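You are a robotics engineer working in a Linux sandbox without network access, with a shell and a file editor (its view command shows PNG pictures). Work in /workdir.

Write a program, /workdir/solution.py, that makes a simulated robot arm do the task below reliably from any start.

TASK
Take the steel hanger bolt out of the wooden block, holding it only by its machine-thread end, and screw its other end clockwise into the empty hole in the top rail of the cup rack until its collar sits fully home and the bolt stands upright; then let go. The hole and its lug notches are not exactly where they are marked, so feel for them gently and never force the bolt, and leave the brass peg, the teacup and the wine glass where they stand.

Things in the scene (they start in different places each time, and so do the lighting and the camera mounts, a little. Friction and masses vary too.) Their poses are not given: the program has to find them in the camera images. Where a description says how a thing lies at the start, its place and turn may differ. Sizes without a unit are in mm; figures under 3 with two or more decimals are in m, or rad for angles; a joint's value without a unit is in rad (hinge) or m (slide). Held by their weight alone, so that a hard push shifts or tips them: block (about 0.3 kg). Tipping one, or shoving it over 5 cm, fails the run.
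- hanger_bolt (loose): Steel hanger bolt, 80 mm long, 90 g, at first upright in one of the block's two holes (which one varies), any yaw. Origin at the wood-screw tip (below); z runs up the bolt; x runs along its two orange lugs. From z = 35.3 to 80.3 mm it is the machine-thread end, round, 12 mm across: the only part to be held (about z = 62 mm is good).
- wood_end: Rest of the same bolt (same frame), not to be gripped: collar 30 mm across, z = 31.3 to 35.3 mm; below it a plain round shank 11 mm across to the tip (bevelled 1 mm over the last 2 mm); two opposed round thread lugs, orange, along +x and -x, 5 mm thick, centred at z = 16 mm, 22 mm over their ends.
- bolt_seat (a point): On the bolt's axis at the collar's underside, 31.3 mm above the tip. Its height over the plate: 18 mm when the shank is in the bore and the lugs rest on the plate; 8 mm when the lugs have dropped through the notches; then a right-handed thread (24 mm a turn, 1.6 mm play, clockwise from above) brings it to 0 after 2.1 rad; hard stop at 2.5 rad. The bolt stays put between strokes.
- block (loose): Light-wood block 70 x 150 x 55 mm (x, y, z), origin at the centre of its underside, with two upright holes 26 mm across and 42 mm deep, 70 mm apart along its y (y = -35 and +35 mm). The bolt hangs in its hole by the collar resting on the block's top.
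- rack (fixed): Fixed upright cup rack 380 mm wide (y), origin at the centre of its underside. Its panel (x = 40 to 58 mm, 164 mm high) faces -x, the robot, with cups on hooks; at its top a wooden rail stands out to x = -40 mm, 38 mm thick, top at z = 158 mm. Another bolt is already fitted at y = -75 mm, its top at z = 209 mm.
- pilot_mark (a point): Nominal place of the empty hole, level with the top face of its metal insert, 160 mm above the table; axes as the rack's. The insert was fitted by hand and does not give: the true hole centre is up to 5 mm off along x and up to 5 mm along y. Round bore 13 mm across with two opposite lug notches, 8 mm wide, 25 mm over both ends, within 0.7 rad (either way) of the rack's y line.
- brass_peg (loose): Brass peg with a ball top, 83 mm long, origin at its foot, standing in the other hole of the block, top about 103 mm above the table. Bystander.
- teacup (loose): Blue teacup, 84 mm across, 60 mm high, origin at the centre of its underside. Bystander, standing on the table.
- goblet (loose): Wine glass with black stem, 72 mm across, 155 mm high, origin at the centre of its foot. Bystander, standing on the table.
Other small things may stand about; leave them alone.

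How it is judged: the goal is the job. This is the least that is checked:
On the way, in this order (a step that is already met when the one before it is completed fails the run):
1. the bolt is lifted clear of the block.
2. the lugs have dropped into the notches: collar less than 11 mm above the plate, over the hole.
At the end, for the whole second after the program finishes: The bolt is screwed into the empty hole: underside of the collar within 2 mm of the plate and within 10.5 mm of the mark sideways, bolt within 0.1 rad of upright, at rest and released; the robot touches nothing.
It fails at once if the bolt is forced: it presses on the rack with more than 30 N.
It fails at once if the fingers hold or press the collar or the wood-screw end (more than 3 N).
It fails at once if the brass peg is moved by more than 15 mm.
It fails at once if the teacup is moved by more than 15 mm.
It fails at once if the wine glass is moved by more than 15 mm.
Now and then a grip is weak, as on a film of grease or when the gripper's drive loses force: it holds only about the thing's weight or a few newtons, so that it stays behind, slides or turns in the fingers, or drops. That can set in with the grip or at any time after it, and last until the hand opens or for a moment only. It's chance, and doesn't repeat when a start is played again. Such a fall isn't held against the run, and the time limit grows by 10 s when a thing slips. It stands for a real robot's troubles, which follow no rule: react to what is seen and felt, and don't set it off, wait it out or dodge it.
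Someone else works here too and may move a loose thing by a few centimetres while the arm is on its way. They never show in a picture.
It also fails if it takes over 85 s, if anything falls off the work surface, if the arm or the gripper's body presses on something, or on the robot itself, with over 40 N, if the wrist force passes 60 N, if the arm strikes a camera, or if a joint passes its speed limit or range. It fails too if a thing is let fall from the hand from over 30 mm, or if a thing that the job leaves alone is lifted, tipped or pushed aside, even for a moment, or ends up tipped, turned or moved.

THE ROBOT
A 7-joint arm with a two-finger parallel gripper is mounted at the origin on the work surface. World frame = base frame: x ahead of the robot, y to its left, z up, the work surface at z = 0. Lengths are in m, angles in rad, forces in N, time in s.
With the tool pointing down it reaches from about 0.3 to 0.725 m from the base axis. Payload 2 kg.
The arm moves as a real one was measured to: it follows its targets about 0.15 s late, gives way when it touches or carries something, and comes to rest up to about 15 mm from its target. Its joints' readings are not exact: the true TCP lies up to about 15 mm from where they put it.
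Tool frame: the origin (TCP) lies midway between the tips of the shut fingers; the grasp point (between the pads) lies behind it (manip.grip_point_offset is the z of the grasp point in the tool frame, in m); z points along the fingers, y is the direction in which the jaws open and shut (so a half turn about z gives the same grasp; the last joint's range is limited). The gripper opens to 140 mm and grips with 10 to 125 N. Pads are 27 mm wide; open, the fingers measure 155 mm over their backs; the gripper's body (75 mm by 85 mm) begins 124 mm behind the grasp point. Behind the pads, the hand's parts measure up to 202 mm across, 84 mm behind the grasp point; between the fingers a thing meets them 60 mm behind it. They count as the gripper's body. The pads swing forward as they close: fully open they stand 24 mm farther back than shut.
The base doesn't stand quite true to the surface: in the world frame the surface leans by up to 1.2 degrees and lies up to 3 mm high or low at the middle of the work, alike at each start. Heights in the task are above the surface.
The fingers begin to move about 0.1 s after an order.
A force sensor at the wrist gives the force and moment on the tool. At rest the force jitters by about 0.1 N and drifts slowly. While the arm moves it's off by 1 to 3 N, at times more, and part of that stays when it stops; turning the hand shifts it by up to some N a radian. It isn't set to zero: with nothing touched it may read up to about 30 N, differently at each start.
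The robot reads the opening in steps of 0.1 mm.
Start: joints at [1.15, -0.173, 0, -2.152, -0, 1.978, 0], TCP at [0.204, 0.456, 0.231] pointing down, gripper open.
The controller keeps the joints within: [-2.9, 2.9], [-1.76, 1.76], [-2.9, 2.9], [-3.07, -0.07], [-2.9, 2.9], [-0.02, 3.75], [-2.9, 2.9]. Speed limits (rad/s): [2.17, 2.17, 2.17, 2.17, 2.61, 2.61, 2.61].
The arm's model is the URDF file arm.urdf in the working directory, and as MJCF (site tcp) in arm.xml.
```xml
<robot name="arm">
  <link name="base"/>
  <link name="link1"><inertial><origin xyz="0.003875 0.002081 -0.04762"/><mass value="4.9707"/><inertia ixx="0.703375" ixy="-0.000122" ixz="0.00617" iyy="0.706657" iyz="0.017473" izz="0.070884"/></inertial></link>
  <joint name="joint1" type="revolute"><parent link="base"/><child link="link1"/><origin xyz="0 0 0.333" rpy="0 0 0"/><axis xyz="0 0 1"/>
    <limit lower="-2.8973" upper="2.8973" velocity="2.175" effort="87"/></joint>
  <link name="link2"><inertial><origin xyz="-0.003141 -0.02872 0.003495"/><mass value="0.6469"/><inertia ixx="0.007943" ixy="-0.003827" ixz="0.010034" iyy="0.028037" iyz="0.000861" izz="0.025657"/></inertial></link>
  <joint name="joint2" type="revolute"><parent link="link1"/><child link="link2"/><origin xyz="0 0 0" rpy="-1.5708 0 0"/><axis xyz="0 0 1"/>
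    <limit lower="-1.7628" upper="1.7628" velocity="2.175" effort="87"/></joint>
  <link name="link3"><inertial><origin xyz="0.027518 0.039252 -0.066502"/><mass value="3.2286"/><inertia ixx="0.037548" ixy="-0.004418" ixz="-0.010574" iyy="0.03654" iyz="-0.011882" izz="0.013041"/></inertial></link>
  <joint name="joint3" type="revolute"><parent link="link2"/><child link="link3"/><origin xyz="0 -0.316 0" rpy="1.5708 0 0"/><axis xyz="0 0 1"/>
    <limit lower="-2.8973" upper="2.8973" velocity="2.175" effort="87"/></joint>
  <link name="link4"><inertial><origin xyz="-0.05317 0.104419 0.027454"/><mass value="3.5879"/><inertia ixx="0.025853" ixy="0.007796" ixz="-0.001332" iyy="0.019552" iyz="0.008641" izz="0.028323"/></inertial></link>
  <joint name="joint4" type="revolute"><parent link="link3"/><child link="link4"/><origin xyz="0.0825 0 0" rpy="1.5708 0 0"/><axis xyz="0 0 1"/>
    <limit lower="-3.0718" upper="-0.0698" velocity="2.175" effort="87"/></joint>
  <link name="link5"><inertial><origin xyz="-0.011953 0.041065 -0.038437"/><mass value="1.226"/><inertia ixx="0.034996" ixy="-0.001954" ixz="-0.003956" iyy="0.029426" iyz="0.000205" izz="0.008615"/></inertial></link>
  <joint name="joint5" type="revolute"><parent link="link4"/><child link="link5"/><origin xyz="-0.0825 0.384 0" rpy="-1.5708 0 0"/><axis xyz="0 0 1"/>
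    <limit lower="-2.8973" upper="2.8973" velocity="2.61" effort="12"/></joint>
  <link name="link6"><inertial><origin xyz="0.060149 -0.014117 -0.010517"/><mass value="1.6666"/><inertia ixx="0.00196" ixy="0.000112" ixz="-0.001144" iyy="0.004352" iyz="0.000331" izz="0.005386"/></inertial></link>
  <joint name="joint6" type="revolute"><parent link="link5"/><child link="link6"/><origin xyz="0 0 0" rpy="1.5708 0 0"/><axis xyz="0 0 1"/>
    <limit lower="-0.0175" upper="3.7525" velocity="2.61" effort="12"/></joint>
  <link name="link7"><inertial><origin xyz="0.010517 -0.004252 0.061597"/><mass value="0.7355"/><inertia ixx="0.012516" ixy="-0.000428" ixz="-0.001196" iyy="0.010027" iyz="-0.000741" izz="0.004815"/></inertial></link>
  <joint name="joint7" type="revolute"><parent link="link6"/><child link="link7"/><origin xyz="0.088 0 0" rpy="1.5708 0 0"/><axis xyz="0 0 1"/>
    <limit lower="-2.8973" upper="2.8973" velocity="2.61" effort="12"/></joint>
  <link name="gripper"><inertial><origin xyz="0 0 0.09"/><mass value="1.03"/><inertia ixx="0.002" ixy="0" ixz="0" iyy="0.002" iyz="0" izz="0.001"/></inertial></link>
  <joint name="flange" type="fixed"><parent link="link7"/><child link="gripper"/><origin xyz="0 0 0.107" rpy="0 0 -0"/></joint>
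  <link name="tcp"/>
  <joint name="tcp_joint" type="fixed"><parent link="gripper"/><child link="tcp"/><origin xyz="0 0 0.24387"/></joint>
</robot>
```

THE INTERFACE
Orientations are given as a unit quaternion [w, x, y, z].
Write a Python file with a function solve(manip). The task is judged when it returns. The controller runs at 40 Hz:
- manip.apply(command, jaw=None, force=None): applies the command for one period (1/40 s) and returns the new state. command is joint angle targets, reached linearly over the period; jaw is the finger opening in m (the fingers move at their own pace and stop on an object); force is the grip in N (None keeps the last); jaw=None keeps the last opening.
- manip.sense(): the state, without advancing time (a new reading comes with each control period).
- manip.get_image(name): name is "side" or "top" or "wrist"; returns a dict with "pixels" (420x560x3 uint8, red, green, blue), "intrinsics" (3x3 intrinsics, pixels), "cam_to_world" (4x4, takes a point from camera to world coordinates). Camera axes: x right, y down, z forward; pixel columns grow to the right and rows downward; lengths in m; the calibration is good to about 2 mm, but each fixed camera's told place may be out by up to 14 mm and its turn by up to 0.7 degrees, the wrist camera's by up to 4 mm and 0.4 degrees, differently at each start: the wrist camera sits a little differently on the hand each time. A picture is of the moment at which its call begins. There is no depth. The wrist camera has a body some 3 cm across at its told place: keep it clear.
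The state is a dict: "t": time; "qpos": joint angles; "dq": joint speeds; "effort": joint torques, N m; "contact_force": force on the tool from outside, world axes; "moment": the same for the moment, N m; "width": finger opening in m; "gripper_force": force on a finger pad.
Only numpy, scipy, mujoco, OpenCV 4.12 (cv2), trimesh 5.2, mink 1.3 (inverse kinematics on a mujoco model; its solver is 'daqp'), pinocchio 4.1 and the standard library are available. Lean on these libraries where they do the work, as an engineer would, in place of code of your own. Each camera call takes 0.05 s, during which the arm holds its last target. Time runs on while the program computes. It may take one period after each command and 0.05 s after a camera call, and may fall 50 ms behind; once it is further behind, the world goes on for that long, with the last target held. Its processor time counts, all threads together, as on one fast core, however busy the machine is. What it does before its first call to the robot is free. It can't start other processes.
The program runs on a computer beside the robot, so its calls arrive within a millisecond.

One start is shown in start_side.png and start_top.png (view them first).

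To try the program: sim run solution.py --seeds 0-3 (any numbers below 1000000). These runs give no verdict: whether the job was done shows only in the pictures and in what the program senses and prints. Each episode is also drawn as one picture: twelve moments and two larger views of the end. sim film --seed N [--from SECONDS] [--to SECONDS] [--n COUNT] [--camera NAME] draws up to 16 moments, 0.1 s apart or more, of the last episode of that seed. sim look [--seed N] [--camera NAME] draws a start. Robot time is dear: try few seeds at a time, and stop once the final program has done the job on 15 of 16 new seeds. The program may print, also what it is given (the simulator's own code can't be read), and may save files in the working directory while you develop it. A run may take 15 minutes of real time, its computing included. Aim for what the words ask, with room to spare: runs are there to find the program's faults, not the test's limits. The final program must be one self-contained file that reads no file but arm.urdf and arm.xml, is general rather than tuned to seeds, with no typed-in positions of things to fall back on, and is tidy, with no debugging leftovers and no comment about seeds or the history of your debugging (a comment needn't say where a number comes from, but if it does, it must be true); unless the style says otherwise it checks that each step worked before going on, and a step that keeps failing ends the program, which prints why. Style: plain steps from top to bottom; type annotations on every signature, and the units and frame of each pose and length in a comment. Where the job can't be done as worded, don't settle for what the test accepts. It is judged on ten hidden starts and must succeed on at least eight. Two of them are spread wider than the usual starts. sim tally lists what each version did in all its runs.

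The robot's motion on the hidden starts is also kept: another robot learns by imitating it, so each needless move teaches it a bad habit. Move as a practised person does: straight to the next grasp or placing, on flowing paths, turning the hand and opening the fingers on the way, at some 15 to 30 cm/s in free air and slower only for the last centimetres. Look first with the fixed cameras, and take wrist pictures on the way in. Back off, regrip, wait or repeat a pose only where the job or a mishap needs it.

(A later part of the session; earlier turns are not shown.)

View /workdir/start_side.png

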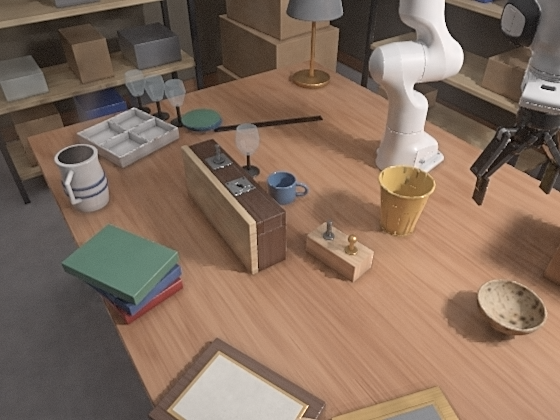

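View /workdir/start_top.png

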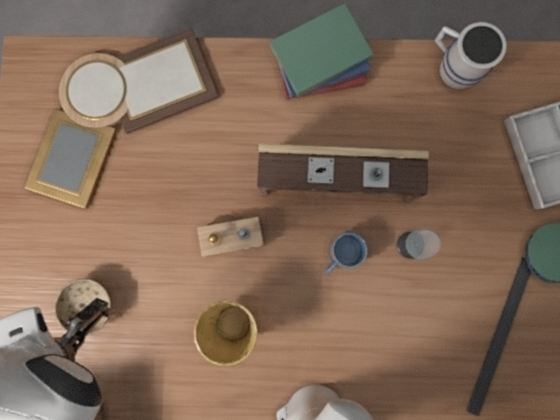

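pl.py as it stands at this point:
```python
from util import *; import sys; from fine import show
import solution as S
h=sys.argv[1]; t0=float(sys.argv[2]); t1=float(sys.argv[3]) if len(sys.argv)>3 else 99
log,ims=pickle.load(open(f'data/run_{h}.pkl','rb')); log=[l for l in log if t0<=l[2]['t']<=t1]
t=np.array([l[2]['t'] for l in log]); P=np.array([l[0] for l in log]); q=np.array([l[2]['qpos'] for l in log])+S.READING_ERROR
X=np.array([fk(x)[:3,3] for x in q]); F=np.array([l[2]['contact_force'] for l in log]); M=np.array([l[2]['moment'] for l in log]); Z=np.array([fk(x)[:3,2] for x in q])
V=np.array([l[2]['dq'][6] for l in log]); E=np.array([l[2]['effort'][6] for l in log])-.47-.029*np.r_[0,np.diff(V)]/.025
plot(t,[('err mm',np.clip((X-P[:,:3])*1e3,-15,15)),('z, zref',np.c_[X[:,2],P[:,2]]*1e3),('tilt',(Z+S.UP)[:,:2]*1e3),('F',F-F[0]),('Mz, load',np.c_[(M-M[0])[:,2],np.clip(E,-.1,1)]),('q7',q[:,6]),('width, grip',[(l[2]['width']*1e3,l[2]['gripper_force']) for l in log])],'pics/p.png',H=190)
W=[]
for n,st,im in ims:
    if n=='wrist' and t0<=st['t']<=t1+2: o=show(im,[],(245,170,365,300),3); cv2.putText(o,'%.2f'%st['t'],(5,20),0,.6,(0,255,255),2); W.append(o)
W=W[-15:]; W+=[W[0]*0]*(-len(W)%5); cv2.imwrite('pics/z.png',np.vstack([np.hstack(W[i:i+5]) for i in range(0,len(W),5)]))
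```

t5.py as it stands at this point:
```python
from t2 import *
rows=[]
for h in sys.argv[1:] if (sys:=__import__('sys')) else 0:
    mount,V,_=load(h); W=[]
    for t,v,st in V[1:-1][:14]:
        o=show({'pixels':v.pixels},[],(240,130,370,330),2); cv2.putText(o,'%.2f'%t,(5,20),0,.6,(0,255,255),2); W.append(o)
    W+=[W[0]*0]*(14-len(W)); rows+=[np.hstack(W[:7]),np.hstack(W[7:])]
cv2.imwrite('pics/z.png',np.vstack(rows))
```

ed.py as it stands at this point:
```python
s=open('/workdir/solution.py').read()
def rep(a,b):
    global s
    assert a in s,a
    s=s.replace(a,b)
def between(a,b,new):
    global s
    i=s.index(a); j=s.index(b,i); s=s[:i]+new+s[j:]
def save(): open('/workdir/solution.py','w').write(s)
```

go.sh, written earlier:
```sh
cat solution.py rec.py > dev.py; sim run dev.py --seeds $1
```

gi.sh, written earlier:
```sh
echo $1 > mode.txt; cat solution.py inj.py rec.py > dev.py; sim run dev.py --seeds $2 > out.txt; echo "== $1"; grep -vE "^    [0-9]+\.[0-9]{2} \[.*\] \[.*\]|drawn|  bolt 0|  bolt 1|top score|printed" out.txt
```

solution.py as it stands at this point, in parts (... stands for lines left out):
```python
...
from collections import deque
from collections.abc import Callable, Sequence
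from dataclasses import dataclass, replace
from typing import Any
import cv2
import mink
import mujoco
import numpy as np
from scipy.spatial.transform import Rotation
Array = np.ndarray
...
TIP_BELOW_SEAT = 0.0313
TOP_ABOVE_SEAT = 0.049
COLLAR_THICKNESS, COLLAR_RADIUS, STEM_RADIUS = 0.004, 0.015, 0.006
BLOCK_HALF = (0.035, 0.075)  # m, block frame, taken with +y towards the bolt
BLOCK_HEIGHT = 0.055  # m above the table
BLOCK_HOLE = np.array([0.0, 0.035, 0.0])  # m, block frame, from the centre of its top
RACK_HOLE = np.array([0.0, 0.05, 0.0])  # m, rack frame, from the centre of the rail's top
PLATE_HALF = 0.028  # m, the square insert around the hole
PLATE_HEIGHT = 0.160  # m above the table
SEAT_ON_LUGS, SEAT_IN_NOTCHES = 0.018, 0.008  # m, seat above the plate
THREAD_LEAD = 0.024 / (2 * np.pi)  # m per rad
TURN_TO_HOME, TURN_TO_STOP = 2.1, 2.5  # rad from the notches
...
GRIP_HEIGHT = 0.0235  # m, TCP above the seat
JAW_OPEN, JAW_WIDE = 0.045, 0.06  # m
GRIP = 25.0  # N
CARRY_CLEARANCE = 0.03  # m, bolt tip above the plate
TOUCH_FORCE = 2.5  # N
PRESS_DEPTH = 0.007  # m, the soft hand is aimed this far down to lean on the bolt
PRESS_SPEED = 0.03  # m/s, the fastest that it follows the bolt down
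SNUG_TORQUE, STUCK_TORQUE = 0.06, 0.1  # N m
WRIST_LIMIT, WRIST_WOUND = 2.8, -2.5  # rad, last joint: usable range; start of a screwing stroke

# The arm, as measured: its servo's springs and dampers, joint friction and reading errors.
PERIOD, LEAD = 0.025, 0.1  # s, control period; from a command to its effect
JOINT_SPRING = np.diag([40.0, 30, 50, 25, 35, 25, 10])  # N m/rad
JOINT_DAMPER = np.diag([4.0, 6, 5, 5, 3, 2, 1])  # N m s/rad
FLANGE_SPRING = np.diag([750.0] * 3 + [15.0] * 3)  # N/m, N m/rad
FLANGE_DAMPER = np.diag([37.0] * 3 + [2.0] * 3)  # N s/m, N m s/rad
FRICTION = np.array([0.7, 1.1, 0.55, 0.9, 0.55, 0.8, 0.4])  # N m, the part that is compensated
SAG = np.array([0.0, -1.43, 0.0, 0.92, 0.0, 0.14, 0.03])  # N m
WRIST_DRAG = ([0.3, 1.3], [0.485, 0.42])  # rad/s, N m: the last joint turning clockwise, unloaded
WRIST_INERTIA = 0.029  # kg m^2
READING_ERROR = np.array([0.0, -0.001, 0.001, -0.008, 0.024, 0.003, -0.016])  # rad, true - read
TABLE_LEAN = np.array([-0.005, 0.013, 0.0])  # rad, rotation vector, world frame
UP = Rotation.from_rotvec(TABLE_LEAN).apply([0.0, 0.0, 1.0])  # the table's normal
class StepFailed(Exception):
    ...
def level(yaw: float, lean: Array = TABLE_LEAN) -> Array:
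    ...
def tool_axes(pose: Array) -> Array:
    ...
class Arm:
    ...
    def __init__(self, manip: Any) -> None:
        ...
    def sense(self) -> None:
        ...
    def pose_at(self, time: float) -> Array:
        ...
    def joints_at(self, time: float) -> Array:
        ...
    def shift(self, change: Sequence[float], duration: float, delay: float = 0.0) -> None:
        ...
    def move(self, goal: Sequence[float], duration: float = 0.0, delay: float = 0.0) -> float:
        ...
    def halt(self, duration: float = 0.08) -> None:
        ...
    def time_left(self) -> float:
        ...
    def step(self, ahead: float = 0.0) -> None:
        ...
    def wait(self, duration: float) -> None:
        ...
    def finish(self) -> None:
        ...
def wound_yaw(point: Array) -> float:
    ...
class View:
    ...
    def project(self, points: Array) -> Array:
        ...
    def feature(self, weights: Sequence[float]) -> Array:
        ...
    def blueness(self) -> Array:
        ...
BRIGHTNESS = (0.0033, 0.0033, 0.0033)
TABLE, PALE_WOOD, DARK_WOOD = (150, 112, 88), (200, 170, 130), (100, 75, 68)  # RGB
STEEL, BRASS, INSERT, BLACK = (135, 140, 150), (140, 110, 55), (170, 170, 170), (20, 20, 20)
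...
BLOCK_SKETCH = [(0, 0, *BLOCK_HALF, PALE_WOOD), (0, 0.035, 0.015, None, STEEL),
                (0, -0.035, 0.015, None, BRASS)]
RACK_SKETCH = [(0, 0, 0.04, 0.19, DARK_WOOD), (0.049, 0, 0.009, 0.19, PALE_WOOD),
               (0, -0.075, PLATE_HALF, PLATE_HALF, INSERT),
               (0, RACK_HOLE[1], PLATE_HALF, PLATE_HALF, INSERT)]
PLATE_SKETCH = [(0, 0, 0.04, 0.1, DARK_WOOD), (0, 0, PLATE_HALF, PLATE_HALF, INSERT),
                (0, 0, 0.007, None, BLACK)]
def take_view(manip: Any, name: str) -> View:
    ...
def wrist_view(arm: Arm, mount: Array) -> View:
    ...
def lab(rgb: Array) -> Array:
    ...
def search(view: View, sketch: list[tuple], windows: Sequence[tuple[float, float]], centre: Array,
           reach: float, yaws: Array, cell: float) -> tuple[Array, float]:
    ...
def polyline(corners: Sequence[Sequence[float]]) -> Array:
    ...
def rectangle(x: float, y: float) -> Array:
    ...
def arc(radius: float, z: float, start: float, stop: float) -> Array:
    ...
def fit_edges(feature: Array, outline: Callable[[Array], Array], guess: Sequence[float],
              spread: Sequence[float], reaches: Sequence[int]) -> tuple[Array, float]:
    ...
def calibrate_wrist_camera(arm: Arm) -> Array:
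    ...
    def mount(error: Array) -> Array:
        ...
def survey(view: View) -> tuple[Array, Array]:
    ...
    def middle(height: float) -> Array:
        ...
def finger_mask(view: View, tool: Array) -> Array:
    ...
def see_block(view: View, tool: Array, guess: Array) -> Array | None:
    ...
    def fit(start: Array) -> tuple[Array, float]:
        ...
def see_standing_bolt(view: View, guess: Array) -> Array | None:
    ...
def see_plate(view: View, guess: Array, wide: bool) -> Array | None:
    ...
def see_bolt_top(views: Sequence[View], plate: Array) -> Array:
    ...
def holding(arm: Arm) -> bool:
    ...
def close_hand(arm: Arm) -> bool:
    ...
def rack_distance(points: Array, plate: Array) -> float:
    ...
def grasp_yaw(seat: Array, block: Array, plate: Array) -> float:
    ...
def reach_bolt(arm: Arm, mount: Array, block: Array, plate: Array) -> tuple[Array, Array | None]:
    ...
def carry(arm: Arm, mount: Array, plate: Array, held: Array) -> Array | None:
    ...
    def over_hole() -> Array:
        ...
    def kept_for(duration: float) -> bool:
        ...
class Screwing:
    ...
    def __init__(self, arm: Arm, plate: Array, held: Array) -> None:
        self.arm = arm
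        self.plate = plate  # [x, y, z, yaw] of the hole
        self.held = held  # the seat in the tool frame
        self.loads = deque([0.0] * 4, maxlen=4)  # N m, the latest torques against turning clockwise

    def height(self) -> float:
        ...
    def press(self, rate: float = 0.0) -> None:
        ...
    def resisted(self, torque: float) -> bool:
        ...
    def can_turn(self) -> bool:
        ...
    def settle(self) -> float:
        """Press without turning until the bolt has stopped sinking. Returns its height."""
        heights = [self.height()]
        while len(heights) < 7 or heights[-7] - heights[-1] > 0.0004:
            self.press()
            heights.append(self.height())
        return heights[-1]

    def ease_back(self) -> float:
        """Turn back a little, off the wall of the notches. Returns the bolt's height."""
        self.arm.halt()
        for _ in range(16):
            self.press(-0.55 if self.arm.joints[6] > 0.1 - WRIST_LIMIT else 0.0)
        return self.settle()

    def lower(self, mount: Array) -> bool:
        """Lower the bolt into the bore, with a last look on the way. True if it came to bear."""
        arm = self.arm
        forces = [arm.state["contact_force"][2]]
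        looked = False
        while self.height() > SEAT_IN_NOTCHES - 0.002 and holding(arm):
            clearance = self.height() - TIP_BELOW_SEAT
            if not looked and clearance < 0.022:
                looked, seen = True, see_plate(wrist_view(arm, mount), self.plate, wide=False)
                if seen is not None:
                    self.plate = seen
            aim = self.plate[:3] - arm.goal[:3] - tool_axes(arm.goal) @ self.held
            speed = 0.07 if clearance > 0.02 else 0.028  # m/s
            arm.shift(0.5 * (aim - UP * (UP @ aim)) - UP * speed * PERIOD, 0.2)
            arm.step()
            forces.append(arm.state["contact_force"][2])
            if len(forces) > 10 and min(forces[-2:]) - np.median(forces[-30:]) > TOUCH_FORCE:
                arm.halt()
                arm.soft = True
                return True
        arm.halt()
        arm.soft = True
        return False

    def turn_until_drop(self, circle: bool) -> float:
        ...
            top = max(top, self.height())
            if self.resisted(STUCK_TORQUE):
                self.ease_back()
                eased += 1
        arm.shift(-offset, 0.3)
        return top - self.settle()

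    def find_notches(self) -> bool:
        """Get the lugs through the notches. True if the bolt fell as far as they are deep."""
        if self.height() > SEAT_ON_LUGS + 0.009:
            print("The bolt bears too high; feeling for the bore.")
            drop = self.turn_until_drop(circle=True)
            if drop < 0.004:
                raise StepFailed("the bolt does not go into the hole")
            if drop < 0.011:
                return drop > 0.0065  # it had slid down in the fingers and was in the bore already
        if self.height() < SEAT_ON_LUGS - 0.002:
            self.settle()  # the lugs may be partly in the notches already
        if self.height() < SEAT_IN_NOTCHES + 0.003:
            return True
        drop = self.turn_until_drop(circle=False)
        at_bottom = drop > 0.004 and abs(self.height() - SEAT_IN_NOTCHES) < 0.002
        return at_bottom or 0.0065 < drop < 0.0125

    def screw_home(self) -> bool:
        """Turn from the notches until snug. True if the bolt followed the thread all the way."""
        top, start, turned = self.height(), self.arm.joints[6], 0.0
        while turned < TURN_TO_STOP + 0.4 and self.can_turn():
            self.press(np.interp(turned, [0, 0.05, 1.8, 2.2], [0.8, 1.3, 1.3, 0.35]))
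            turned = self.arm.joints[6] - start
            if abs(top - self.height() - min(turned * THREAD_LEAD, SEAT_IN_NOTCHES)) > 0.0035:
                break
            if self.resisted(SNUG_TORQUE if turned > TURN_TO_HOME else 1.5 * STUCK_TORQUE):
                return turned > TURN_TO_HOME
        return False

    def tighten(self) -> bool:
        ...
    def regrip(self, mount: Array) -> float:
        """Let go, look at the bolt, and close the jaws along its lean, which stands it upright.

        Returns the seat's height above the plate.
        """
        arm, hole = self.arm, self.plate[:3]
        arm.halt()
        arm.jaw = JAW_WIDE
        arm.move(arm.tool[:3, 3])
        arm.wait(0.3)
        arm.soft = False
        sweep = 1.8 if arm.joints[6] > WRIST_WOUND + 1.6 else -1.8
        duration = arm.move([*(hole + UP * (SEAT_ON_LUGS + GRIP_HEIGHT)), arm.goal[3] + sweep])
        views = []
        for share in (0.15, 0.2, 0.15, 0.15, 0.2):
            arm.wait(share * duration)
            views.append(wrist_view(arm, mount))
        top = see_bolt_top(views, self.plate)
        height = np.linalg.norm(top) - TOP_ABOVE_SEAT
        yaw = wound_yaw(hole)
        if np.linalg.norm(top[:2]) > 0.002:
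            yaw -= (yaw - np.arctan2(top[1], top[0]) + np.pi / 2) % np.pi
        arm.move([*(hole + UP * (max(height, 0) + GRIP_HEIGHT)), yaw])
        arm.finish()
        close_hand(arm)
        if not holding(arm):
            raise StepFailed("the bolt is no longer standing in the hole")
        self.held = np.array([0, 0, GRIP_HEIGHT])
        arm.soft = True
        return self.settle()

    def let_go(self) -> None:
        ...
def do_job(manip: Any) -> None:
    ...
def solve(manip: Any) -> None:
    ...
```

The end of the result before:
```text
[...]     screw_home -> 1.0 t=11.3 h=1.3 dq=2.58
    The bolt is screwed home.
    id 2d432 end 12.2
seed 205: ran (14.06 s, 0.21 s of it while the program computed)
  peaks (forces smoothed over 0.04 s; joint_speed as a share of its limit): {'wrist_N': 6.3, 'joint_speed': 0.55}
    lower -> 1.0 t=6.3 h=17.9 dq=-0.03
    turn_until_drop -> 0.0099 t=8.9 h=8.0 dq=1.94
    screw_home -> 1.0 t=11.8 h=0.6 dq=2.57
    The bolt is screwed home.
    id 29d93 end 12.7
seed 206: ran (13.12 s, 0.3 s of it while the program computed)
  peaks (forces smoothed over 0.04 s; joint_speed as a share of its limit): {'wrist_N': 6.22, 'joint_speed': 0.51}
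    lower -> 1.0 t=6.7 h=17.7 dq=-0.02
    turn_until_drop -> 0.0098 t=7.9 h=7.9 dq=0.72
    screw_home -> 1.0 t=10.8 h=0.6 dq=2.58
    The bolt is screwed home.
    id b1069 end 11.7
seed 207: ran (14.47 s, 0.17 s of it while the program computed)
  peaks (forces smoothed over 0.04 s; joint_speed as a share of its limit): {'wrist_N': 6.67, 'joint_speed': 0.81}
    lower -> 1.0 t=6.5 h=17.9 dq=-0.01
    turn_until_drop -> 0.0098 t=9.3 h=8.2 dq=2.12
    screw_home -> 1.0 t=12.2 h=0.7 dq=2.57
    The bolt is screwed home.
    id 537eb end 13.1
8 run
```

```bash
cd /workdir; python pl.py 9f738 5.5; cp pics/p.png pics/p1.png; python pl.py f3a72 2; cp pics/z.png pics/z1.png; python t5.py f3a72
```

View /workdir/pics/p1.png

View /workdir/pics/p.png

View /workdir/pics/z.png

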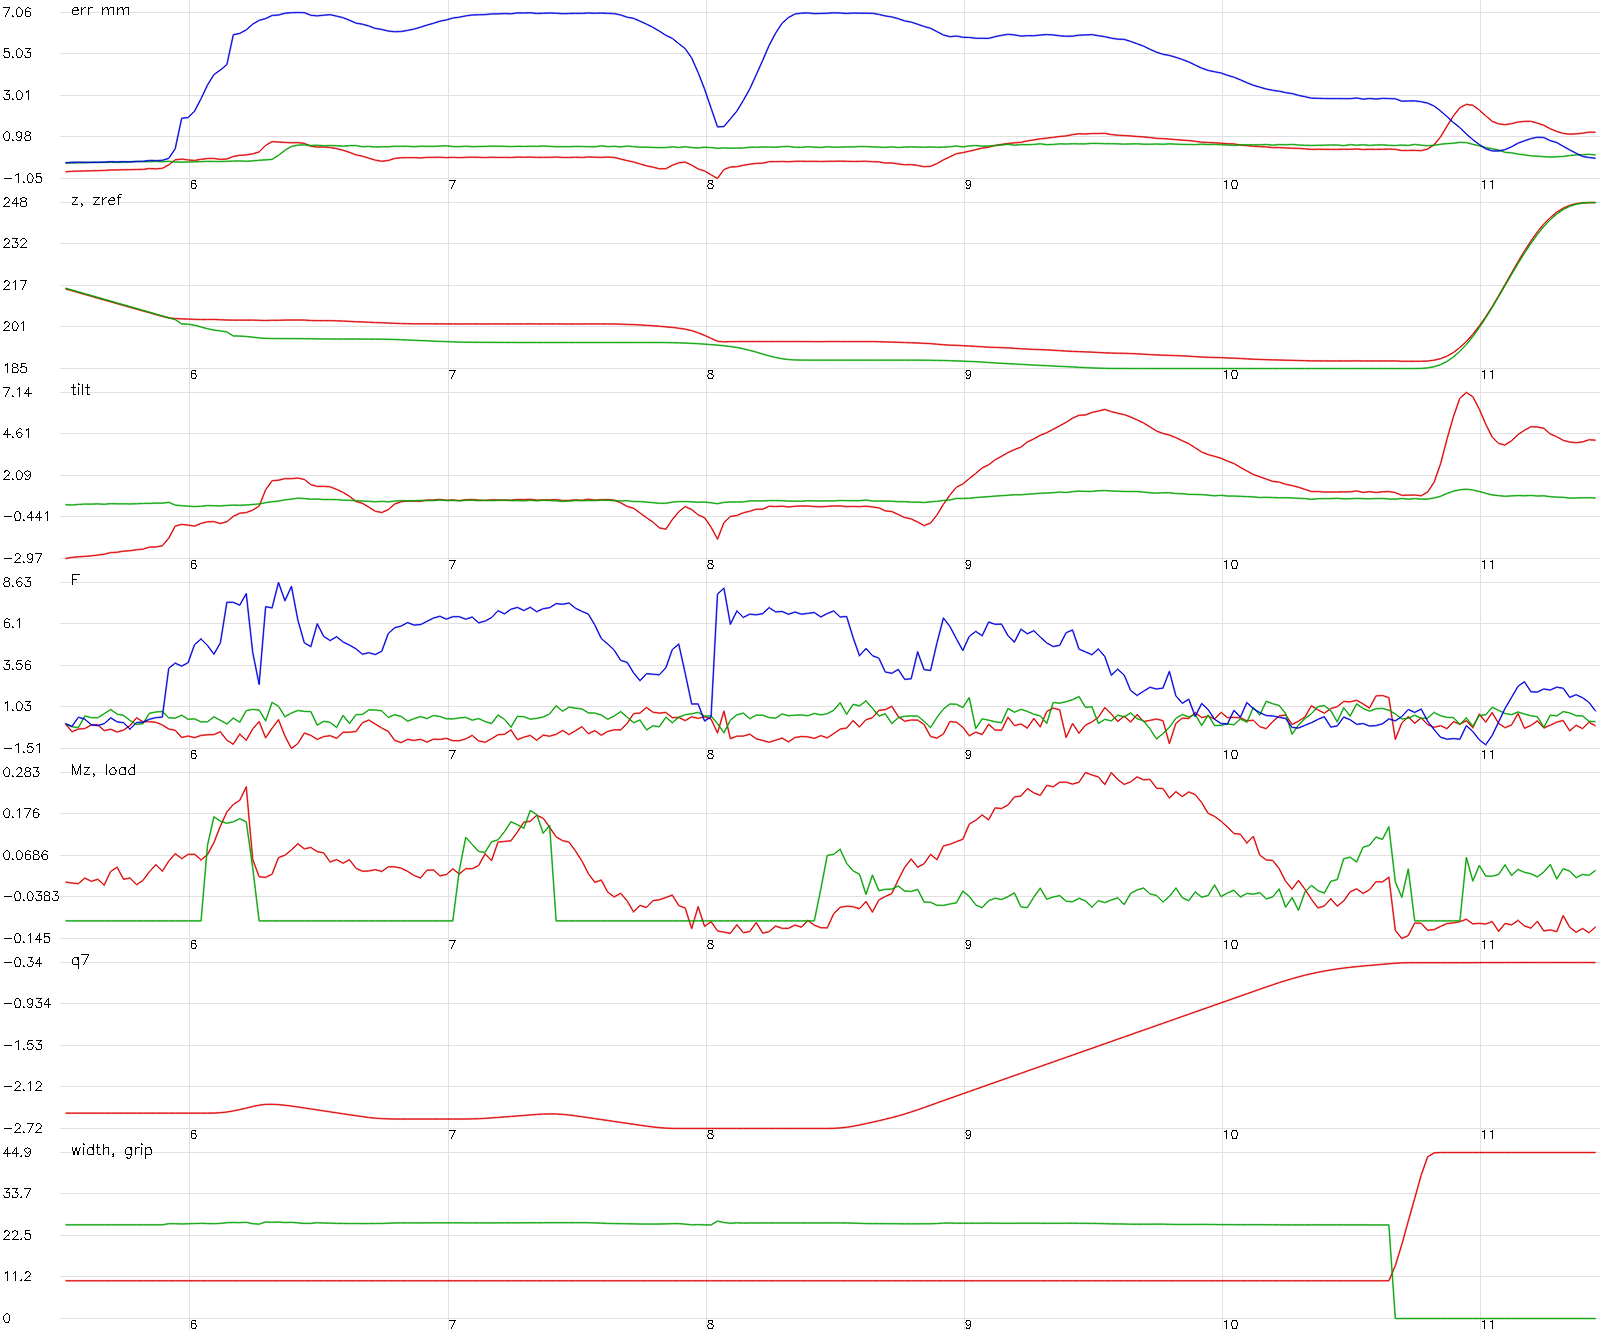

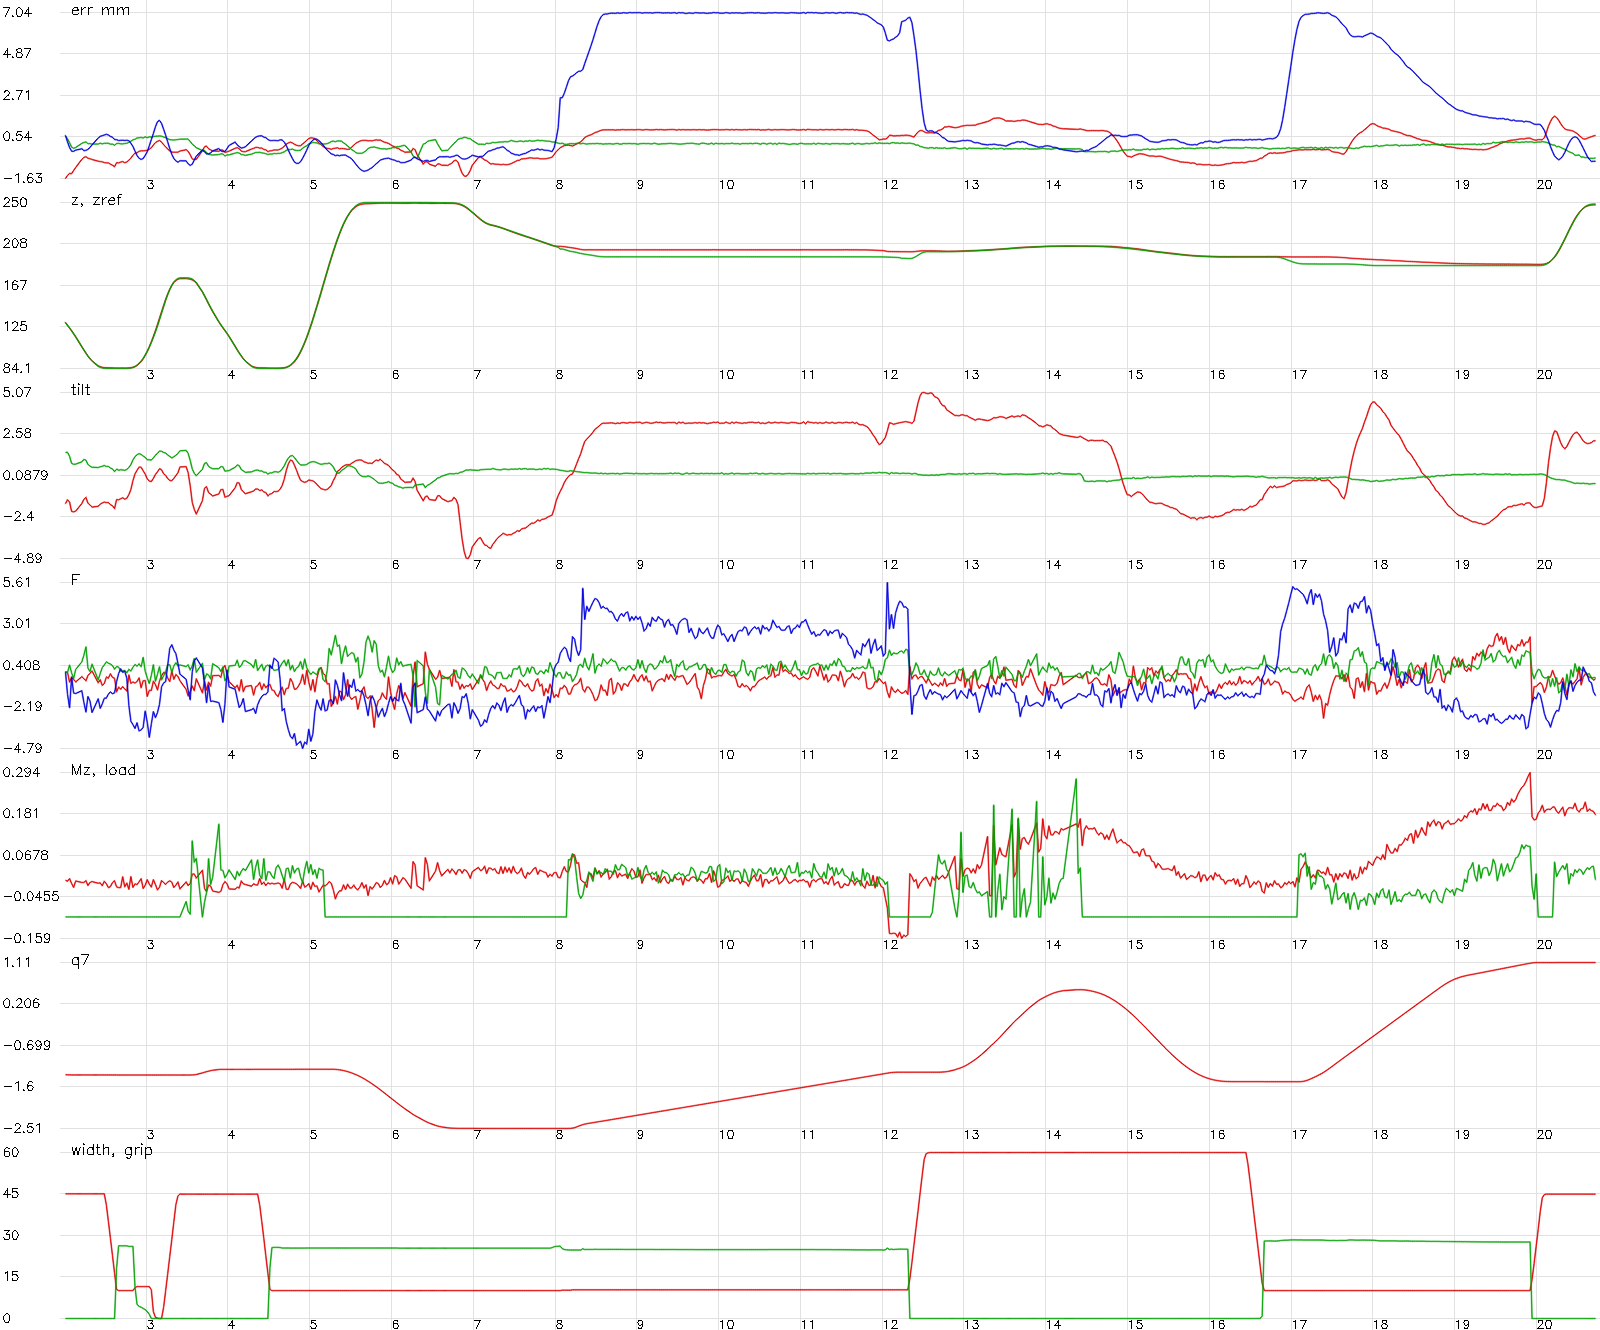

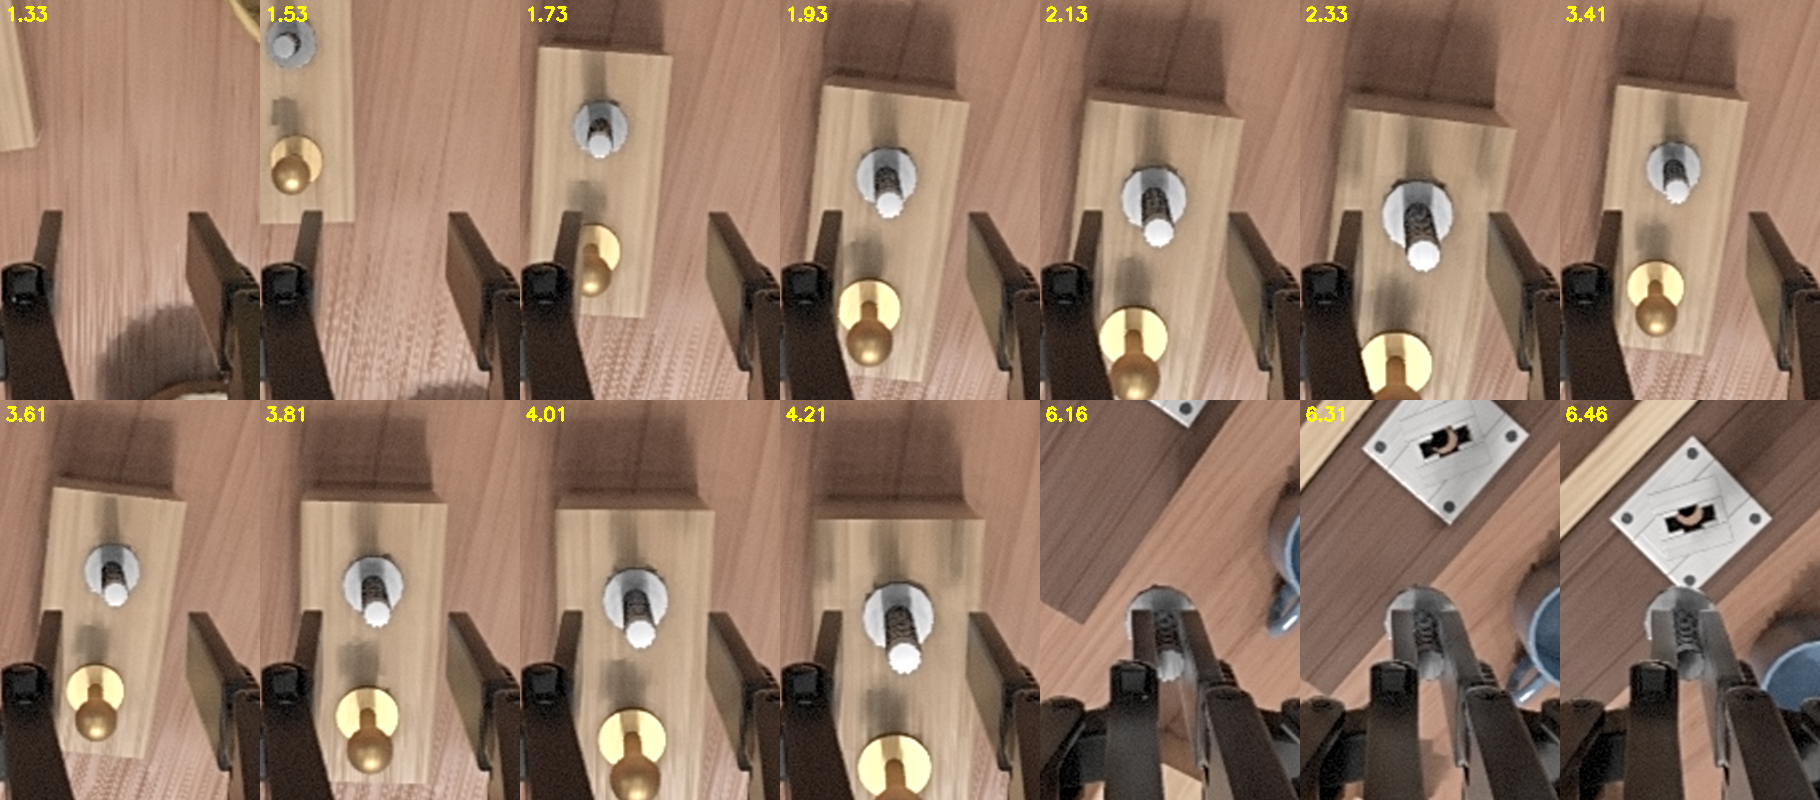

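```bash
cd /workdir; python - <<'E'
from ed import *
between("    def ease_back","    def lower",'''    def ease_back(self) -> None:
        """Turn back off the far edge of the notches, until the lugs sink into them."""
        arm = self.arm
        arm.halt()
        top, end = self.height(), max(arm.joints[6] - 0.3, 0.08 - WRIST_LIMIT)
        for _ in range(round(1 / PERIOD)):
            if arm.joints[6] < end or self.height() < top - 0.003:
                break
            self.press(-0.5)
        self.settle()

''')
rep("        forces = [arm.state[\"contact_force\"][2]]\n        looked = False\n","        loads = []  # upward force (N) and moment about the vertical (N m)\n        looked = False\n")
between("            forces.append(arm.state","    def find_notches",'''            loads.append((arm.state["contact_force"][2], arm.state["moment"][2]))
            felt = loads[-2:] - np.median(loads[-30:], axis=0)
            if len(loads) > 10 and felt[:, 0].min() > TOUCH_FORCE:
                bears, self.twist = True, felt[:, 1].mean()
                break
        arm.halt()
        arm.soft = True
        return bears

    def turn_until_drop(self, circle: bool) -> float:
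        """Turn until the bolt sinks, circling if it may be beside the bore. Returns how far."""
        arm = self.arm
        start, began, eased, offset = arm.joints[6], arm.time, 0, np.zeros(2)
        heights = deque([self.height()], maxlen=round(1 / PERIOD))
        while (sunk := max(heights) - heights[-1]) < 0.004:
            if arm.joints[6] > start + np.pi + 0.5 or eased > 2 or not self.can_turn():
                break
            if circle and sunk < 0.001:
                t = arm.time - began
                spiral = min(0.002 * t, 0.008) * np.array([np.cos(5 * t), np.sin(5 * t)])
                arm.shift(spiral - offset, 0.15)
                offset = spiral
            self.press(0.3 if sunk > 0.0006 else 0.5 if circle else 0.9)
            if self.resisted(STUCK_TORQUE):
                self.ease_back()
                eased += 1
            heights.append(self.height())
        arm.shift(-offset, 0.3)
        return max(heights) - self.settle()

''')
rep("        looked = False\n","        looked = bears = False\n")
rep("torques against turning clockwise\n","torques against turning clockwise\n        self.twist = 0.0  # N m, anticlockwise, that the first touch put on the bolt\n")
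between("        if self.height() < SEAT_ON_LUGS - 0.002","    def screw_home",'''        if self.twist > EDGE_TORQUE:
            self.ease_back()
        elif self.height() < SEAT_ON_LUGS - 0.002:
            self.settle()  # the lugs may be partly in the notches already
        for _ in range(2):  # a short drop is the bolt sliding in the fingers
            if self.height() < SEAT_IN_NOTCHES + 0.003:
                return True
            drop = self.turn_until_drop(circle=False)
            if not 0.004 < drop < 0.0065:
                return 0.0065 <= drop < 0.0125
        return False

''')
rep("SNUG_TORQUE, STUCK_TORQUE = 0.06, 0.1  # N m","EDGE_TORQUE, SNUG_TORQUE, STUCK_TORQUE = 0.03, 0.06, 0.1  # N m, about the bolt's axis")
rep("self.held = np.array([0, 0, GRIP_HEIGHT])","self.held, self.twist = np.array([0, 0, GRIP_HEIGHT]), 0.0")
save()
E
python - <<'E'
import pickle,glob,numpy as np
for f in sorted(glob.glob('/workdir/data/run_*.pkl')):
    log=pickle.load(open(f,'rb'))[0]; L=np.array([(l[2]['contact_force'][2],l[2]['moment'][2]) for l in log])
    for i,l in enumerate(log):
        if l[2]['t']>5 and l[0][2]<.225 and l[2]['qpos'][6]<-2.3:
            d=L[i-1:i+1]-np.median(L[i-29:i+1],0)
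            if d[:,0].min()>2.5: print(f[-9:-4],'%.3f'%d[:,1].mean(),end=' | '); break
E
echo; sh go.sh 200 | grep -vE "drawn|printed"; sh gi.sh weak 15;  sh gi.sh miss 16
```

```text
0362e -0.005 | 13a10 0.007 | 1505b -0.014 | 22d7f -0.005 | 26e9a -0.010 | 28e09 -0.007 | 29d93 -0.001 | 2d432 -0.001 | 3710c -0.013 | 3f689 0.001 | 49527 -0.005 | 4fdb9 -0.006 | 537eb -0.010 | 6174f -0.008 | 6f7cf 0.047 | 72dbe -0.021 | 7684a 0.002 | 7f24a -0.010 | 8a969 -0.006 | 9e859 -0.005 | 9f738 0.055 | ada29 0.008 | afc61 -0.002 | b1069 -0.005 | b6adc 0.001 | bf930 0.003 | c4a7f -0.011 | cc87b 0.018 | d0b87 -0.021 | d42fb -0.003 | d5b3c -0.002 | f3a72 -0.007 | 
seed 200: ran (11.42 s, 0.17 s of it while the program computed)
  peaks (forces smoothed over 0.04 s; joint_speed as a share of its limit): {'wrist_N': 5.71, 'joint_speed': 0.64}
    lower -> 1.0 t=5.9 h=16.6 dq=-0.05
    ease_back -> None t=6.8 h=8.0 dq=-0.28
    screw_home -> 1.0 t=9.1 h=0.6 dq=2.37
    The bolt is screwed home.
    id 9f738 end 10.0
1 run
== weak
seed 15: ran (22.58 s, 0.26 s of it while the program computed)
  peaks (forces smoothed over 0.04 s; joint_speed as a share of its limit): {'wrist_N': 5.43, 'joint_speed': 0.79}
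    lower -> 1.0 t=6.4 h=17.7 dq=-0.04
    INJECT 6.425
    turn_until_drop -> 0.0048 t=7.7 h=12.9 dq=0.43
    turn_until_drop -> 0.0103 t=10.5 h=2.5 dq=2.17
    screw_home -> 0.0 t=13.6 h=-3.7 dq=2.62
    The bolt did not follow the hand; gripping it afresh.
    regrip -> 0.0004 t=19.6 h=0.4 dq=-5.19
    tighten -> 1.0 t=20.3 h=0.4 dq=0.16
    The bolt is screwed home.
    id 0362e end 21.2
    WEAK 6.55-13.62
1 run
== miss
seed 16: ran (23.12 s, 0.15 s of it while the program computed)
  peaks (forces smoothed over 0.04 s; joint_speed as a share of its limit): {'wrist_N': 9.55, 'joint_speed': 0.79}
    lower -> 1.0 t=6.7 h=31.4 dq=-0.01
    The bolt bears too high; feeling for the bore.
    turn_until_drop -> 0.0138 t=11.8 h=18.2 dq=2.26
    turn_until_drop -> 0.0097 t=14.7 h=8.5 dq=2.29
    screw_home -> 0.0 t=15.5 h=7.2 dq=0.66
    The bolt did not follow the hand; gripping it afresh.
    regrip -> 0.0003 t=20.1 h=0.3 dq=-3.68
    tighten -> 1.0 t=20.8 h=0.2 dq=0.17
    The bolt is screwed home.
    id c4a7f end 21.7
1 run
```

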